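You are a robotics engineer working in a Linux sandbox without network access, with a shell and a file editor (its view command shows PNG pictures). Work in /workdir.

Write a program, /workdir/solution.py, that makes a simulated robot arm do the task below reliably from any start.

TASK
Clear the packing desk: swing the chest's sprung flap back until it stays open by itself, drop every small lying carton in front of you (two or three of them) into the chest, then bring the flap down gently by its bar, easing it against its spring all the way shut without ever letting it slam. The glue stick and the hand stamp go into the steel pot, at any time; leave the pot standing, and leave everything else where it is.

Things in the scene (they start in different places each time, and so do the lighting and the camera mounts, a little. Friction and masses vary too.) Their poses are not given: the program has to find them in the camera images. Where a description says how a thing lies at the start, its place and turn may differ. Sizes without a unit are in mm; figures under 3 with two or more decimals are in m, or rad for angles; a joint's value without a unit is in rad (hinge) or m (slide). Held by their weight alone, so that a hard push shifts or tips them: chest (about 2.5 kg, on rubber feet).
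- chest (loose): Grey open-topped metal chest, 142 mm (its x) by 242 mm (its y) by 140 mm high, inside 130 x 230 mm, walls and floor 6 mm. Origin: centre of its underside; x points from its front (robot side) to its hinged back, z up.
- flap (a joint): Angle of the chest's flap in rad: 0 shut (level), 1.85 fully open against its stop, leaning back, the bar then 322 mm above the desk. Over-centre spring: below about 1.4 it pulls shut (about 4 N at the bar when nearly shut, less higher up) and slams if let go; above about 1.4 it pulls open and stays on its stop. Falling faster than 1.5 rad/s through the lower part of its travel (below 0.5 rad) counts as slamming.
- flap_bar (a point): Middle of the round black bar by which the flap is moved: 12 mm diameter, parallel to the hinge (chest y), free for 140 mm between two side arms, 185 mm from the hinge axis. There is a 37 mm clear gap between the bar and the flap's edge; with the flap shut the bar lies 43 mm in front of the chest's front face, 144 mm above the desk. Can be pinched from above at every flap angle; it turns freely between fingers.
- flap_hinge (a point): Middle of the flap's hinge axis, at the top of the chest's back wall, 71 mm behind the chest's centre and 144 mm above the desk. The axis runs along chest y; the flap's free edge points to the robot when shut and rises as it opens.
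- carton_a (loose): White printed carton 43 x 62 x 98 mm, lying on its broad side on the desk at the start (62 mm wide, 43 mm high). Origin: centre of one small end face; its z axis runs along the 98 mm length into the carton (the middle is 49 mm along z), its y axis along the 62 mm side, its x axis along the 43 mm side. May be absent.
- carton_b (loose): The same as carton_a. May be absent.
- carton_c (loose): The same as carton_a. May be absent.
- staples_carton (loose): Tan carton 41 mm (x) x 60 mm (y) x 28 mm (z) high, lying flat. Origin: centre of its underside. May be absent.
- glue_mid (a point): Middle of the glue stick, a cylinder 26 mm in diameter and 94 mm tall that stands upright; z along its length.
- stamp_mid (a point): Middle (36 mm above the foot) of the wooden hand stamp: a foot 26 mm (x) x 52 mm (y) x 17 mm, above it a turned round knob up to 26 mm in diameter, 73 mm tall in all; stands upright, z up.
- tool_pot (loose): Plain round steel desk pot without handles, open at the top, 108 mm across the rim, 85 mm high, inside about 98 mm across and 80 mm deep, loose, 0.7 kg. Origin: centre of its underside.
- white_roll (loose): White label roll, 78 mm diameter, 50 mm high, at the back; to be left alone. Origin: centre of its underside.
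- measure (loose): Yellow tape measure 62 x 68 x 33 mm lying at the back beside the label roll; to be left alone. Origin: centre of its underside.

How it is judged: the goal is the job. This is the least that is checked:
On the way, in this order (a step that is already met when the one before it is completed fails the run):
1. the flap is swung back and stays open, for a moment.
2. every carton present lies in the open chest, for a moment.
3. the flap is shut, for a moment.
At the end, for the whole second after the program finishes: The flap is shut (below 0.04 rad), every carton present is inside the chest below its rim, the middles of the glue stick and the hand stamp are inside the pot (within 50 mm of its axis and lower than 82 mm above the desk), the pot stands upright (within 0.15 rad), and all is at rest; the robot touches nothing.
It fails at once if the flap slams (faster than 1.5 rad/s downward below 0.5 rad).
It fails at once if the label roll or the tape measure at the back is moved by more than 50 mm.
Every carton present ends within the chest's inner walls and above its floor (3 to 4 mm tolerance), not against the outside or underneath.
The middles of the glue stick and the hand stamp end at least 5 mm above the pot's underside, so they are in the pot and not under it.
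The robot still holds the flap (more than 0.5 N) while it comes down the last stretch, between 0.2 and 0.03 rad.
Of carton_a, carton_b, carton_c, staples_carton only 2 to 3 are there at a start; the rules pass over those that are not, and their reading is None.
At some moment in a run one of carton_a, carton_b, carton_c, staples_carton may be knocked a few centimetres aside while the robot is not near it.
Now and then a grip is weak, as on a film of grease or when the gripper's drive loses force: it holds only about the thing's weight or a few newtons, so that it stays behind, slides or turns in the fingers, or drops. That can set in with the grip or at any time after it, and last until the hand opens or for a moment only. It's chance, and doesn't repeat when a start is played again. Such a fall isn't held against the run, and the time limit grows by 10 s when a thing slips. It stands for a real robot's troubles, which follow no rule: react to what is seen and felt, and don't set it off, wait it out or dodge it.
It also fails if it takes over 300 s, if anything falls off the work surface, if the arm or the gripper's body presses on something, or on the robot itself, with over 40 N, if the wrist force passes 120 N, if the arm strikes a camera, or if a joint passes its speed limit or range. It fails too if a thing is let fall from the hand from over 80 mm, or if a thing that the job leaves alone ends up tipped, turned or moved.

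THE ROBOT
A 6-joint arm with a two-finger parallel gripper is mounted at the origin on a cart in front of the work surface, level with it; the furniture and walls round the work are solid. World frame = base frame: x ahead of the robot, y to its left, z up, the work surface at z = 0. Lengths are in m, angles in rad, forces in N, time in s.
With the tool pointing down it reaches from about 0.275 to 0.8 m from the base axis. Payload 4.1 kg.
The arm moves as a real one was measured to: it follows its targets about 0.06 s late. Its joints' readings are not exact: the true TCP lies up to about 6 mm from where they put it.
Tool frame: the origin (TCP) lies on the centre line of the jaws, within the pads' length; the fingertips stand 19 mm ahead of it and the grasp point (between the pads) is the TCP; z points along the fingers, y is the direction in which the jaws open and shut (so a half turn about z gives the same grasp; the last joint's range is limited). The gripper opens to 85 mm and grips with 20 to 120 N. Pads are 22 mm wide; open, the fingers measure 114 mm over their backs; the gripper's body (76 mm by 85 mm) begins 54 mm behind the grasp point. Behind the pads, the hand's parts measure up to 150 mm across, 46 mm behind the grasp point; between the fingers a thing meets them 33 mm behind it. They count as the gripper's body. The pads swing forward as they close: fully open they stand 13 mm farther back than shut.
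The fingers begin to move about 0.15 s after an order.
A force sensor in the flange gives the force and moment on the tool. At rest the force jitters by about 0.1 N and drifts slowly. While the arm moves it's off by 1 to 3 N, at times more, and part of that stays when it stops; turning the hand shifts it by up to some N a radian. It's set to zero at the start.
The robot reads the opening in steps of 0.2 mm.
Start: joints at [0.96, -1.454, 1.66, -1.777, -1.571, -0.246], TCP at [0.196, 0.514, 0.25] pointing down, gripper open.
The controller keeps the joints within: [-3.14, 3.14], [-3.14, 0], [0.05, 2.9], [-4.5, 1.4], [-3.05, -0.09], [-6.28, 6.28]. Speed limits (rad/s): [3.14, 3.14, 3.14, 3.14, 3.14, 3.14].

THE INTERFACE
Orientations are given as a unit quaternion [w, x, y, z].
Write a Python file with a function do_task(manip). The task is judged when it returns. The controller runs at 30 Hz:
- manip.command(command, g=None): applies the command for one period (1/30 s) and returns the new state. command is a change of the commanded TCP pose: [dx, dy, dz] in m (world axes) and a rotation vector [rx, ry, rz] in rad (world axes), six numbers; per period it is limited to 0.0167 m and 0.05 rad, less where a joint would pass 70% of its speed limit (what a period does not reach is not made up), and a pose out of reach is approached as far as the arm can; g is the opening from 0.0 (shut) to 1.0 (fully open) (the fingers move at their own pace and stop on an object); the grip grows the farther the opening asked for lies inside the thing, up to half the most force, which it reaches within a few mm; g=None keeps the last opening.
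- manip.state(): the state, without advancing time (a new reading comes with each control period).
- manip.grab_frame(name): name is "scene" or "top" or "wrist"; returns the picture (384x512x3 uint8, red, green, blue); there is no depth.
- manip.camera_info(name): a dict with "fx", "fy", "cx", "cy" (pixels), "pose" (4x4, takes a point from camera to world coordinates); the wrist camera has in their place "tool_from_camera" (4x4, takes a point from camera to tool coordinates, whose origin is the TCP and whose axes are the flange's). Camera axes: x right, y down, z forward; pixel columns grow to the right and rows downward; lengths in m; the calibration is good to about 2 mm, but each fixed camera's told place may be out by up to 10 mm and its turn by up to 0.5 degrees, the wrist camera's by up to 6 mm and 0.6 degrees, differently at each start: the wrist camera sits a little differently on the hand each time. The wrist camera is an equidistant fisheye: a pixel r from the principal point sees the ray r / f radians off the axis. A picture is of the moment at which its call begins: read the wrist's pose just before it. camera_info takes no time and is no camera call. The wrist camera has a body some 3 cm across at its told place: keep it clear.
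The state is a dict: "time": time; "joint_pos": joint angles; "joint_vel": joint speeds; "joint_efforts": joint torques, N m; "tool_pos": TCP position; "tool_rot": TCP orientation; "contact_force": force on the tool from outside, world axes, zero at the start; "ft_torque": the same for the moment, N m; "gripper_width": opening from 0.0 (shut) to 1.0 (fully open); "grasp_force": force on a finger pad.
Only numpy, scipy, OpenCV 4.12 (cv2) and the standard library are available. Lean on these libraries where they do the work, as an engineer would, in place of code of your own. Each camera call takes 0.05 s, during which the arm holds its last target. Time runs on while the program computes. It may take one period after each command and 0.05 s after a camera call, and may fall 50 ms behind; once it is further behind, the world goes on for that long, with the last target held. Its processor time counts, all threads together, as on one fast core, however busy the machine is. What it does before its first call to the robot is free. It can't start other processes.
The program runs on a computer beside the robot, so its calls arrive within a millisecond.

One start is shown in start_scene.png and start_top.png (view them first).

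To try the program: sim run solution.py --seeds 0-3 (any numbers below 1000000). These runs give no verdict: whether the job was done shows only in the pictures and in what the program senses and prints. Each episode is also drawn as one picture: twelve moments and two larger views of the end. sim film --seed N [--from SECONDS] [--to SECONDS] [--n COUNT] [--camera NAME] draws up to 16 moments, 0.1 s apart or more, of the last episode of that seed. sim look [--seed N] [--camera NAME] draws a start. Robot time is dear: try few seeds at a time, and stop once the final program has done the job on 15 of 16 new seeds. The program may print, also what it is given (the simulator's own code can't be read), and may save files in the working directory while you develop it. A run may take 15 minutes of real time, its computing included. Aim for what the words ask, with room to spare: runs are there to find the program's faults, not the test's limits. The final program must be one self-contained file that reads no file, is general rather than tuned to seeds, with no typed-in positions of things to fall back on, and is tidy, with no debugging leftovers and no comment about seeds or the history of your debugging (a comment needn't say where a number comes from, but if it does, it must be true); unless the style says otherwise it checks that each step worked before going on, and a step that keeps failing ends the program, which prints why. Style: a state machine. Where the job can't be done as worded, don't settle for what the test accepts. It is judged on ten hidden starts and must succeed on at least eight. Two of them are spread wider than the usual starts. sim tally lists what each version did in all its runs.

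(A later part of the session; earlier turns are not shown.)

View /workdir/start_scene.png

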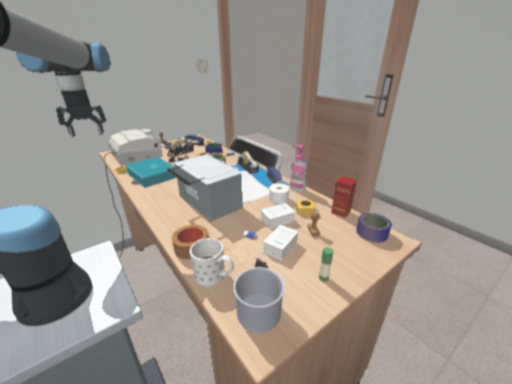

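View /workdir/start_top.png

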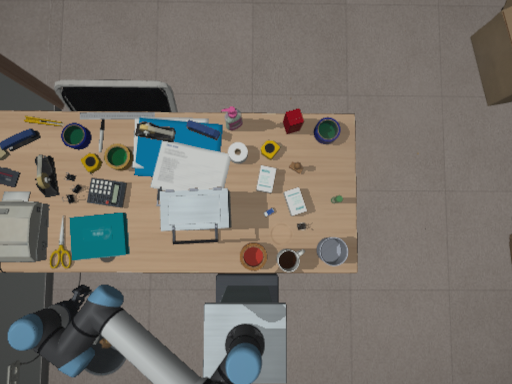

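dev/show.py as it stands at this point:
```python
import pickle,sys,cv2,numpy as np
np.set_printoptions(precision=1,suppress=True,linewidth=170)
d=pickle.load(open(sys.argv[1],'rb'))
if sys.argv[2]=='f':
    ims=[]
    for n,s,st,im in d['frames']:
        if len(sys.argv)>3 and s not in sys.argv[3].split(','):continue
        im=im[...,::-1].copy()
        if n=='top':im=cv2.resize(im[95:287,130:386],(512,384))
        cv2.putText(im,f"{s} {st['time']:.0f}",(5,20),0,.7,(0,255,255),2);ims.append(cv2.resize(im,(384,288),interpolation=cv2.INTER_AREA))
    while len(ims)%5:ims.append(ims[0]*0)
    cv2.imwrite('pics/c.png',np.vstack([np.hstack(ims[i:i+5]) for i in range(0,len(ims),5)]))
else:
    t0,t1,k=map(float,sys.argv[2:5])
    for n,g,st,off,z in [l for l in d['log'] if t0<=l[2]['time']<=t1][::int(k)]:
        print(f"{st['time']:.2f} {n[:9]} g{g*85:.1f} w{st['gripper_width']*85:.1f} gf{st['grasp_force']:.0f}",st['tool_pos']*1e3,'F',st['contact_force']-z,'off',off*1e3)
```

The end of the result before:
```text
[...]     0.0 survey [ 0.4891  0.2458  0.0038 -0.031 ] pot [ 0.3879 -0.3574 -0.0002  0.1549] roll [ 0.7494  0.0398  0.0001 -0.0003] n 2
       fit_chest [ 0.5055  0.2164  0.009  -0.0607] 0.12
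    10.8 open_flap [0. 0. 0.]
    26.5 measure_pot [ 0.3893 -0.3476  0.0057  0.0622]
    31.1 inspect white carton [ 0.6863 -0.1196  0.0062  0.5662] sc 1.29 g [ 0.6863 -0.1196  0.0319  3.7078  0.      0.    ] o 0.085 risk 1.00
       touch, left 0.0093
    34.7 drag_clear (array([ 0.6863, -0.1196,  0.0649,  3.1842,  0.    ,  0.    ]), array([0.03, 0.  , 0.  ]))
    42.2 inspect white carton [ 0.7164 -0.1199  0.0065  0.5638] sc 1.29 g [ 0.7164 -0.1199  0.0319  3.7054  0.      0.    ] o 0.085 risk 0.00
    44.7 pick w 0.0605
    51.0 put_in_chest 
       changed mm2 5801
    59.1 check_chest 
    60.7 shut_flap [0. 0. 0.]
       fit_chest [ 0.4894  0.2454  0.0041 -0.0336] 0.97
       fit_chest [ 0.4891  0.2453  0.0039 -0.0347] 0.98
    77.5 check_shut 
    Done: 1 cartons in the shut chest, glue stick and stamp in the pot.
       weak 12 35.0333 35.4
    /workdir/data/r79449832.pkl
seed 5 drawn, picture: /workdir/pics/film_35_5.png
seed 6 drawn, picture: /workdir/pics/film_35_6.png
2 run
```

```bash
cd /workdir; S="python3 dev/show.py"; $S data/r75428188.pkl 37 40.8 8| cut -c1-85;$S data/r79449832.pkl 38 41.8 8| cut -c1-85; echo;  $S data/r75428188.pkl 14.3 21 8| cut -c1-85; $S data/r75428188.pkl 66 74 8| cut -c1-85; echo; $S data/r79449832.pkl 14.3 21 12| cut -c1-85; $S data/r79449832.pkl 67.5 75.5 9| cut -c1-85
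```

```text
37.02 drag_clea g0.0 w0.0 gf0 [602.  -31.1  63.5] F [-0.3 -0.2  0.2] off [ 0.8 -0.1  
37.29 drag_clea g0.0 w0.0 gf0 [602.1 -31.1  64.6] F [-0.2  0.3  0. ] off [ 0.8 -0.1  
37.56 drag_clea g0.0 w0.0 gf0 [602.1 -31.1  63.5] F [ 0.2 -0.5  0.1] off [ 0.8 -0.1  
37.83 drag_clea g0.0 w0.0 gf0 [602.1 -31.   62.4] F [ 0.2  0.1 -0.2] off [ 0.8 -0.1  
38.09 drag_clea g0.0 w0.0 gf3 [602.2 -31.1  61.9] F [-2.3  0.7  5.8] off [ 0.8 -0.1  
38.36 drag_clea g0.0 w0.0 gf3 [602.2 -31.1  61.9] F [-2.7  0.8  6.9] off [ 0.8 -0.1  
38.62 drag_clea g0.0 w0.0 gf3 [602.2 -31.1  61.9] F [-2.9  0.7  7. ] off [ 0.8 -0.1  
38.89 drag_clea g0.0 w0.0 gf3 [602.2 -31.1  61.9] F [-3.   0.6  7. ] off [ 0.8 -0.1  
39.16 drag_clea g0.0 w0.0 gf3 [604.4 -31.1  61.9] F [-3.1 -0.4  7. ] off [ 0.8 -0.1  
39.42 drag_clea g0.0 w0.0 gf3 [612.3 -31.2  61.9] F [-3.4 -0.2  7.3] off [ 0.8 -0.1  
39.69 drag_clea g0.0 w0.0 gf3 [620.3 -31.2  61.9] F [-3.4  0.4  7.4] off [ 0.8 -0.1  
39.96 drag_clea g0.0 w0.0 gf3 [628.3 -31.2  61.9] F [-3.2  0.2  7.4] off [ 0.8 -0.1  
40.23 drag_clea g0.0 w0.0 gf3 [632.2 -31.2  62. ] F [-3.2 -0.   7.2] off [ 0.8 -0.1  
40.49 drag_clea g0.0 w0.0 gf0 [631.8 -31.   78.4] F [ 0.1 -0.1 -1. ] off [ 0.8 -0.1  
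40.76 drag_clea g0.0 w0.0 gf0 [632.1 -31.1 129.5] F [ 0.9 -0.2  0.3] off [ 0.8 -0.1  
38.00 drag_clea g0.0 w0.0 gf0 [ 686.8 -119.6   65.4] F [-0.   0.1  0.3] off [0. 0. 0.
38.27 drag_clea g0.0 w0.0 gf0 [ 686.7 -119.5   65.2] F [ 0.1 -0.2 -0.4] off [0. 0. 0.
38.53 drag_clea g0.0 w0.0 gf0 [ 686.7 -119.5   64.1] F [-0.3  0.2  0.2] off [0. 0. 0.
38.80 drag_clea g0.0 w0.0 gf0 [ 686.8 -119.5   63. ] F [-0.2  0.  -0. ] off [0. 0. 0.
39.07 drag_clea g0.0 w0.0 gf2 [ 686.8 -119.5   62.2] F [-3.   0.8  4.8] off [0. 0. 0.
39.33 drag_clea g0.0 w0.0 gf3 [ 686.8 -119.5   62.2] F [-4.1  1.   6.7] off [0. 0. 0.
39.60 drag_clea g0.0 w0.0 gf3 [ 686.8 -119.6   62.2] F [-3.9  1.2  6.7] off [0. 0. 0.
39.87 drag_clea g0.0 w0.0 gf3 [ 686.9 -119.5   62.1] F [-4.4  0.9  7.1] off [0. 0. 0.
40.13 drag_clea g0.0 w0.0 gf3 [ 690.9 -119.7   62.1] F [-3.5 -0.4  7.2] off [0. 0. 0.
40.40 drag_clea g0.0 w0.0 gf3 [ 698.9 -119.7   62.2] F [-4.2 -0.3  6.6] off [0. 0. 0.
40.67 drag_clea g0.0 w0.0 gf3 [ 706.9 -119.7   62.2] F [-4.1 -0.2  7.2] off [0. 0. 0.
40.93 drag_clea g0.0 w0.0 gf4 [ 714.7 -119.7   62.2] F [-4.2 -0.4  7.2] off [0. 0. 0.
41.20 drag_clea g0.0 w0.0 gf0 [ 716.8 -119.7   62.4] F [ 0.  -0.6 -0. ] off [0. 0. 0.
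41.47 drag_clea g0.0 w0.0 gf0 [ 716.6 -119.5   90.7] F [-0.3 -0.3 -0.7] off [0. 0. 0.
41.73 drag_clea g0.0 w0.0 gf0 [ 716.8 -119.5  142.6] F [0.3 0.4 0.5] off [0. 0. 0.]

14.31 open_flap g17.8 w19.5 gf0 [395.3 315.4 140.7] F [ 0.  -0.1 -0.1] off [0. 0. 0.]
14.57 open_flap g14.8 w16.4 gf0 [395.3 315.4 140.7] F [ 0.6 -0.   0.5] off [0. 0. 0.]
14.84 open_flap g11.8 w13.5 gf4 [395.8 315.3 141.4] F [8.9 0.  3.2] off [ 0.1 -0.   0
15.11 open_flap g11.0 w11.4 gf15 [396.5 315.3 142.1] F [7.4 0.5 2.8] off [ 0.7 -0.   
15.38 open_flap g11.0 w11.4 gf15 [396.6 315.3 142.1] F [ 5.9 -0.   2.7] off [ 0.8 -0.
15.64 open_flap g11.0 w11.4 gf15 [396.3 315.2 144.9] F [ 9.5  1.2 -5.2] off [ 0.8 -0.
15.91 open_flap g11.0 w11.4 gf15 [397.2 315.2 161.8] F [ 1.5  0.4 -5.4] off [ 0.8 -0.
16.18 open_flap g11.0 w11.4 gf15 [400.6 315.  183.3] F [-6.9 -0.7 -4.1] off [ 0.8 -0.
16.44 open_flap g11.0 w11.4 gf15 [407.  314.7 204.5] F [-6.4 -0.8 -2.9] off [ 0.8 -0.
16.71 open_flap g11.0 w11.4 gf15 [415.8 314.1 224.9] F [-6.5 -0.6 -1.6] off [ 0.8 -0.
16.98 open_flap g11.0 w11.4 gf15 [427.  313.5 244. ] F [-7.4 -0.8  0.6] off [ 0.8 -0.
17.24 open_flap g11.0 w11.4 gf15 [440.4 312.7 261.8] F [-7.3 -0.7  1.3] off [ 0.8 -0.
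17.51 open_flap g11.0 w11.4 gf15 [455.8 311.7 278. ] F [-8.2 -0.7  3.7] off [ 0.8 -0.
17.77 open_flap g11.0 w11.4 gf15 [473.  310.7 292.3] F [-7.   0.5  4.4] off [ 0.8 -0.
18.04 open_flap g11.0 w11.4 gf16 [491.8 309.6 304.8] F [-7.7  0.6 11.3] off [ 0.8 -0.
18.31 open_flap g11.0 w11.4 gf16 [511.7 308.4 314.5] F [-6.4  1.9  9.5] off [ 0.8 -0.
18.57 open_flap g11.0 w11.4 gf16 [532.6 307.1 321.1] F [-2.1  2.6  6.5] off [ 0.8 -0.
18.84 open_flap g11.0 w11.4 gf16 [554.  305.8 325.2] F [-1.4  3.4  4. ] off [ 0.8 -0.
19.11 open_flap g11.0 w11.4 gf16 [575.9 304.4 326.8] F [0.3 4.1 1.8] off [ 0.8 -0.1  
19.38 open_flap g11.0 w11.4 gf16 [597.9 303.1 325.8] F [1.  5.  0.7] off [ 0.8 -0.1  
19.64 open_flap g11.0 w11.4 gf16 [618.1 301.9 322.6] F [1.5 6.1 0.3] off [ 0.8 -0.1  
19.91 open_flap g11.0 w11.4 gf16 [626.  301.4 320.8] F [1.4 5.4 0.7] off [ 0.8 -0.1  
20.18 open_flap g14.7 w11.8 gf4 [626.2 301.4 320.8] F [1.6 3.7 0.1] off [ 0.8 -0.1  0
20.44 open_flap g20.0 w17.2 gf1 [626.3 300.9 320.8] F [1.9 0.  0.1] off [ 0.8 -0.1  0
20.71 open_flap g25.3 w22.4 gf0 [626.3 300.9 320.8] F [-0.5  0.  -0.2] off [ 0.8 -0.1
20.98 open_flap g30.7 w27.7 gf0 [626.3 300.9 320.8] F [-0.4  0.1 -0. ] off [ 0.8 -0.1
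66.01 shut_flap g11.8 w13.5 gf1 [631.7 300.5 319.5] F [ 2.2 -0.   1.6] off [ 0.8 -0.1
66.28 shut_flap g11.0 w11.4 gf15 [631.8 300.5 320.1] F [2.9 0.3 3.5] off [ 0.8 -0.1  
66.54 shut_flap g11.0 w11.4 gf15 [631.8 300.5 320.1] F [2.8 0.1 3.7] off [ 0.8 -0.1  
66.81 shut_flap g11.0 w11.4 gf15 [628.8 300.7 320.9] F [3.7 0.6 3.4] off [ 0.8 -0.1  
67.08 shut_flap g11.0 w11.4 gf15 [613.7 301.6 324.3] F [3.5 0.2 3. ] off [ 0.8 -0.1  
67.34 shut_flap g11.0 w11.4 gf15 [594.3 302.8 327.1] F [ 2.8 -0.7  5.3] off [ 0.8 -0.
67.61 shut_flap g11.0 w11.4 gf15 [574.7 304.  327.8] F [ 1.7 -1.1  8.6] off [ 0.8 -0.
67.88 shut_flap g11.0 w11.4 gf16 [555.2 305.2 326.5] F [-0.1 -2.1 10.7] off [ 0.8 -0.
68.14 shut_flap g11.0 w11.4 gf16 [535.9 306.4 322.5] F [-0.8 -3.7  9.2] off [ 0.8 -0.
68.41 shut_flap g11.0 w11.4 gf16 [517.  307.5 316.2] F [-2.2 -3.4  7.8] off [ 0.8 -0.
68.67 shut_flap g11.0 w11.4 gf16 [498.9 308.6 307.8] F [-1.8 -4.1  3.6] off [ 0.8 -0.
68.94 shut_flap g11.0 w11.4 gf15 [481.7 309.6 297.6] F [ 0.9 -4.6 -1.1] off [ 0.8 -0.
69.21 shut_flap g11.0 w11.4 gf15 [465.6 310.6 285.9] F [-1.2 -3.6 -1.8] off [ 0.8 -0.
69.47 shut_flap g11.0 w11.4 gf15 [450.9 311.6 272.8] F [-0.1 -3.5 -2.1] off [ 0.8 -0.
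69.74 shut_flap g11.0 w11.4 gf15 [437.7 312.4 258.2] F [ 1.2 -3.  -2.5] off [ 0.8 -0.
70.01 shut_flap g11.0 w11.4 gf15 [426.1 313.2 242.2] F [ 0.4 -2.3 -2.9] off [ 0.8 -0.
70.28 shut_flap g11.0 w11.4 gf15 [416.2 313.9 225.2] F [ 1.4 -2.2 -1.7] off [ 0.8 -0.
70.54 shut_flap g11.0 w11.4 gf15 [408.2 314.4 207.2] F [ 1.1 -1.9 -3. ] off [ 0.8 -0.
70.81 shut_flap g11.0 w11.4 gf15 [402.2 314.8 188.5] F [-1.2 -1.6 -2.4] off [ 0.8 -0.
71.08 shut_flap g11.0 w11.4 gf15 [398.2 315.1 169.4] F [-1.3 -1.  -3.8] off [ 0.8 -0.
71.34 shut_flap g11.0 w11.4 gf15 [396.6 315.2 157.2] F [ 0.8  0.2 -3.9] off [ 0.8 -0.
71.61 shut_flap g11.0 w11.4 gf15 [396.6 315.2 155.9] F [-0.2 -0.6 -3.6] off [ 0.8 -0.
71.88 shut_flap g11.0 w11.4 gf15 [396.5 315.2 155.3] F [ 0.2 -1.  -3.1] off [ 0.8 -0.
72.14 shut_flap g11.0 w11.4 gf15 [396.4 315.2 153.3] F [ 0.3 -0.5 -3.2] off [ 0.8 -0.
72.41 shut_flap g11.0 w11.4 gf15 [396.2 315.2 150.8] F [ 0.3 -0.2 -3.1] off [ 0.8 -0.
72.67 shut_flap g11.0 w11.4 gf15 [396.1 315.2 148.4] F [ 0.2 -0.5 -3.2] off [ 0.8 -0.
72.94 shut_flap g11.0 w11.4 gf15 [396.  315.2 145.9] F [ 0.  -0.6 -3.3] off [ 0.8 -0.
73.21 shut_flap g11.0 w11.4 gf15 [396.  315.2 143.4] F [ 0.  -0.7 -3.4] off [ 0.8 -0.
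73.47 shut_flap g11.0 w11.4 gf16 [396.1 315.3 142.8] F [-7.8 -3.4  7. ] off [ 0.8 -0.
73.74 shut_flap g15.4 w12.5 gf0 [396.1 315.4 142.7] F [ 0.4 -0.   0.1] off [ 0.8 -0.1

14.32 open_flap g18.6 w20.3 gf0 [377.5 249.3 144.1] F [ 0.  -0.1 -0.2] off [0. 0. 0.]
14.72 open_flap g14.0 w15.7 gf0 [377.5 249.3 144.1] F [ 0.1  0.1 -0.2] off [0. 0. 0.]
15.12 open_flap g11.0 w11.4 gf13 [377.4 249.3 144. ] F [-1.6 -0.2  0.9] off [0. 0. 0.
15.52 open_flap g11.0 w11.4 gf14 [377.4 249.3 144.1] F [ 0.2 -0.  -1. ] off [0. 0. 0.
15.92 open_flap g11.0 w11.4 gf14 [377.8 249.3 159. ] F [-1.   1.  -5.5] off [0. 0. 0.
16.32 open_flap g11.0 w11.4 gf15 [383.3 249.2 191.2] F [-7.  -0.8 -3.9] off [0. 0. 0.
16.72 open_flap g11.0 w11.4 gf14 [394.8 248.8 222.5] F [-6.3 -1.3 -1.7] off [0. 0. 0.
17.12 open_flap g11.0 w11.4 gf14 [411.6 248.3 251.2] F [-7.1 -1.1  0.2] off [0. 0. 0.
17.52 open_flap g11.0 w11.4 gf15 [433.3 247.6 276.6] F [-8.1 -1.2  2.7] off [0. 0. 0.
17.92 open_flap g11.0 w11.4 gf15 [459.1 246.8 298.2] F [-8.  -2.3  7.4] off [0. 0. 0.
18.32 open_flap g11.0 w11.4 gf15 [488.2 245.9 314.8] F [-5.6 -1.8  8.2] off [0. 0. 0.
18.72 open_flap g11.0 w11.4 gf15 [519.5 244.9 324.5] F [-1.8 -1.   3.5] off [0. 0. 0.
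19.12 open_flap g11.0 w11.4 gf15 [552.1 243.8 328.7] F [-0.7 -1.4  0.9] off [0. 0. 0.
19.52 open_flap g11.0 w11.4 gf15 [585.1 242.9 327.7] F [-0.2 -0.4 -0.1] off [0. 0. 0.
19.92 open_flap g11.0 w11.4 gf15 [607.2 242.1 323.5] F [ 0.6  0.1 -0.1] off [0. 0. 0.
20.32 open_flap g16.0 w13.1 gf1 [608.  242.1 323.4] F [1.6 0.5 0.1] off [0. 0. 0.]
20.72 open_flap g24.0 w21.1 gf0 [608.  242.2 323.3] F [-0.4  0.1  0. ] off [0. 0. 0.]
67.50 shut_flap g11.8 w13.5 gf0 [613.3 242.  321.9] F [ 0. -0. -0.] off [0. 0. 0.]
67.80 shut_flap g11.0 w11.4 gf15 [613.3 242.  322. ] F [ 0.2 -0.1  0.1] off [0. 0. 0.
68.10 shut_flap g11.0 w11.4 gf15 [613.2 242.1 322. ] F [1.1 0.3 0.2] off [0. 0. 0.]
68.40 shut_flap g11.0 w11.4 gf15 [606.  242.3 323.8] F [ 3.4  1.2 -0.3] off [0. 0. 0.
68.70 shut_flap g11.0 w11.4 gf15 [585.6 242.9 327.8] F [3.1 1.  0.5] off [0. 0. 0.]
69.00 shut_flap g11.0 w11.4 gf15 [563.6 243.6 329.7] F [2.4 0.7 3.3] off [0. 0. 0.]
69.30 shut_flap g11.0 w11.4 gf15 [541.5 244.3 329.1] F [1.9 0.1 7.2] off [0. 0. 0.]
69.60 shut_flap g11.0 w11.4 gf15 [519.8 245.  325.7] F [-0.   0.   9.8] off [0. 0. 0.
69.90 shut_flap g11.0 w11.4 gf15 [498.5 245.7 318.8] F [-2.3  0.3  7.7] off [0. 0. 0.
70.20 shut_flap g11.0 w11.4 gf15 [478.1 246.3 309.4] F [-1.7  0.2  4.6] off [0. 0. 0.
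70.50 shut_flap g11.0 w11.4 gf15 [458.9 246.9 297.5] F [-0.   0.  -0.7] off [0. 0. 0.
70.80 shut_flap g11.0 w11.4 gf15 [441.3 247.4 283.9] F [ 0.6  0.2 -1.6] off [0. 0. 0.
71.10 shut_flap g11.0 w11.4 gf15 [425.5 247.9 268.3] F [-0.2  0.8 -0.9] off [0. 0. 0.
71.40 shut_flap g11.0 w11.4 gf15 [411.6 248.3 251. ] F [-0.5  0.7 -1.6] off [0. 0. 0.
71.70 shut_flap g11.0 w11.4 gf15 [399.8 248.7 232.2] F [ 0.8  1.1 -2. ] off [0. 0. 0.
72.00 shut_flap g11.0 w11.4 gf15 [390.4 249.  212.2] F [ 0.4  0.3 -3. ] off [0. 0. 0.
72.30 shut_flap g11.0 w11.4 gf15 [383.5 249.2 191.1] F [ 0.1  0.7 -2.8] off [0. 0. 0.
72.60 shut_flap g11.0 w11.4 gf14 [379.2 249.3 169.8] F [ 1.7  1.2 -2.6] off [0. 0. 0.
72.90 shut_flap g11.0 w11.4 gf14 [377.9 249.3 159. ] F [ 0.9  1.5 -3. ] off [0. 0. 0.
73.20 shut_flap g11.0 w11.4 gf14 [377.9 249.3 158.5] F [ 0.6  1.2 -2.6] off [0. 0. 0.
73.50 shut_flap g11.0 w11.4 gf14 [377.8 249.4 157.1] F [ 1.   1.1 -2.9] off [0. 0. 0.
73.80 shut_flap g11.0 w11.4 gf14 [377.6 249.4 154.4] F [ 0.4  1.4 -2.7] off [0. 0. 0.
74.10 shut_flap g11.0 w11.4 gf14 [377.5 249.4 151.6] F [ 0.3  1.3 -2.8] off [0. 0. 0.
74.40 shut_flap g11.0 w11.4 gf14 [377.4 249.4 148.8] F [ 0.6  1.5 -2.9] off [0. 0. 0.
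74.70 shut_flap g11.0 w11.4 gf14 [377.3 249.4 146.1] F [ 1.   0.9 -2.6] off [0. 0. 0.
75.00 shut_flap g11.0 w11.4 gf16 [377.5 249.4 144. ] F [-8.4 -1.1  7.5] off [0. 0. 0.
75.30 shut_flap g14.0 w11.4 gf13 [377.4 249.4 144. ] F [-7.1 -1.1  5.8] off [0. 0. 0.
```

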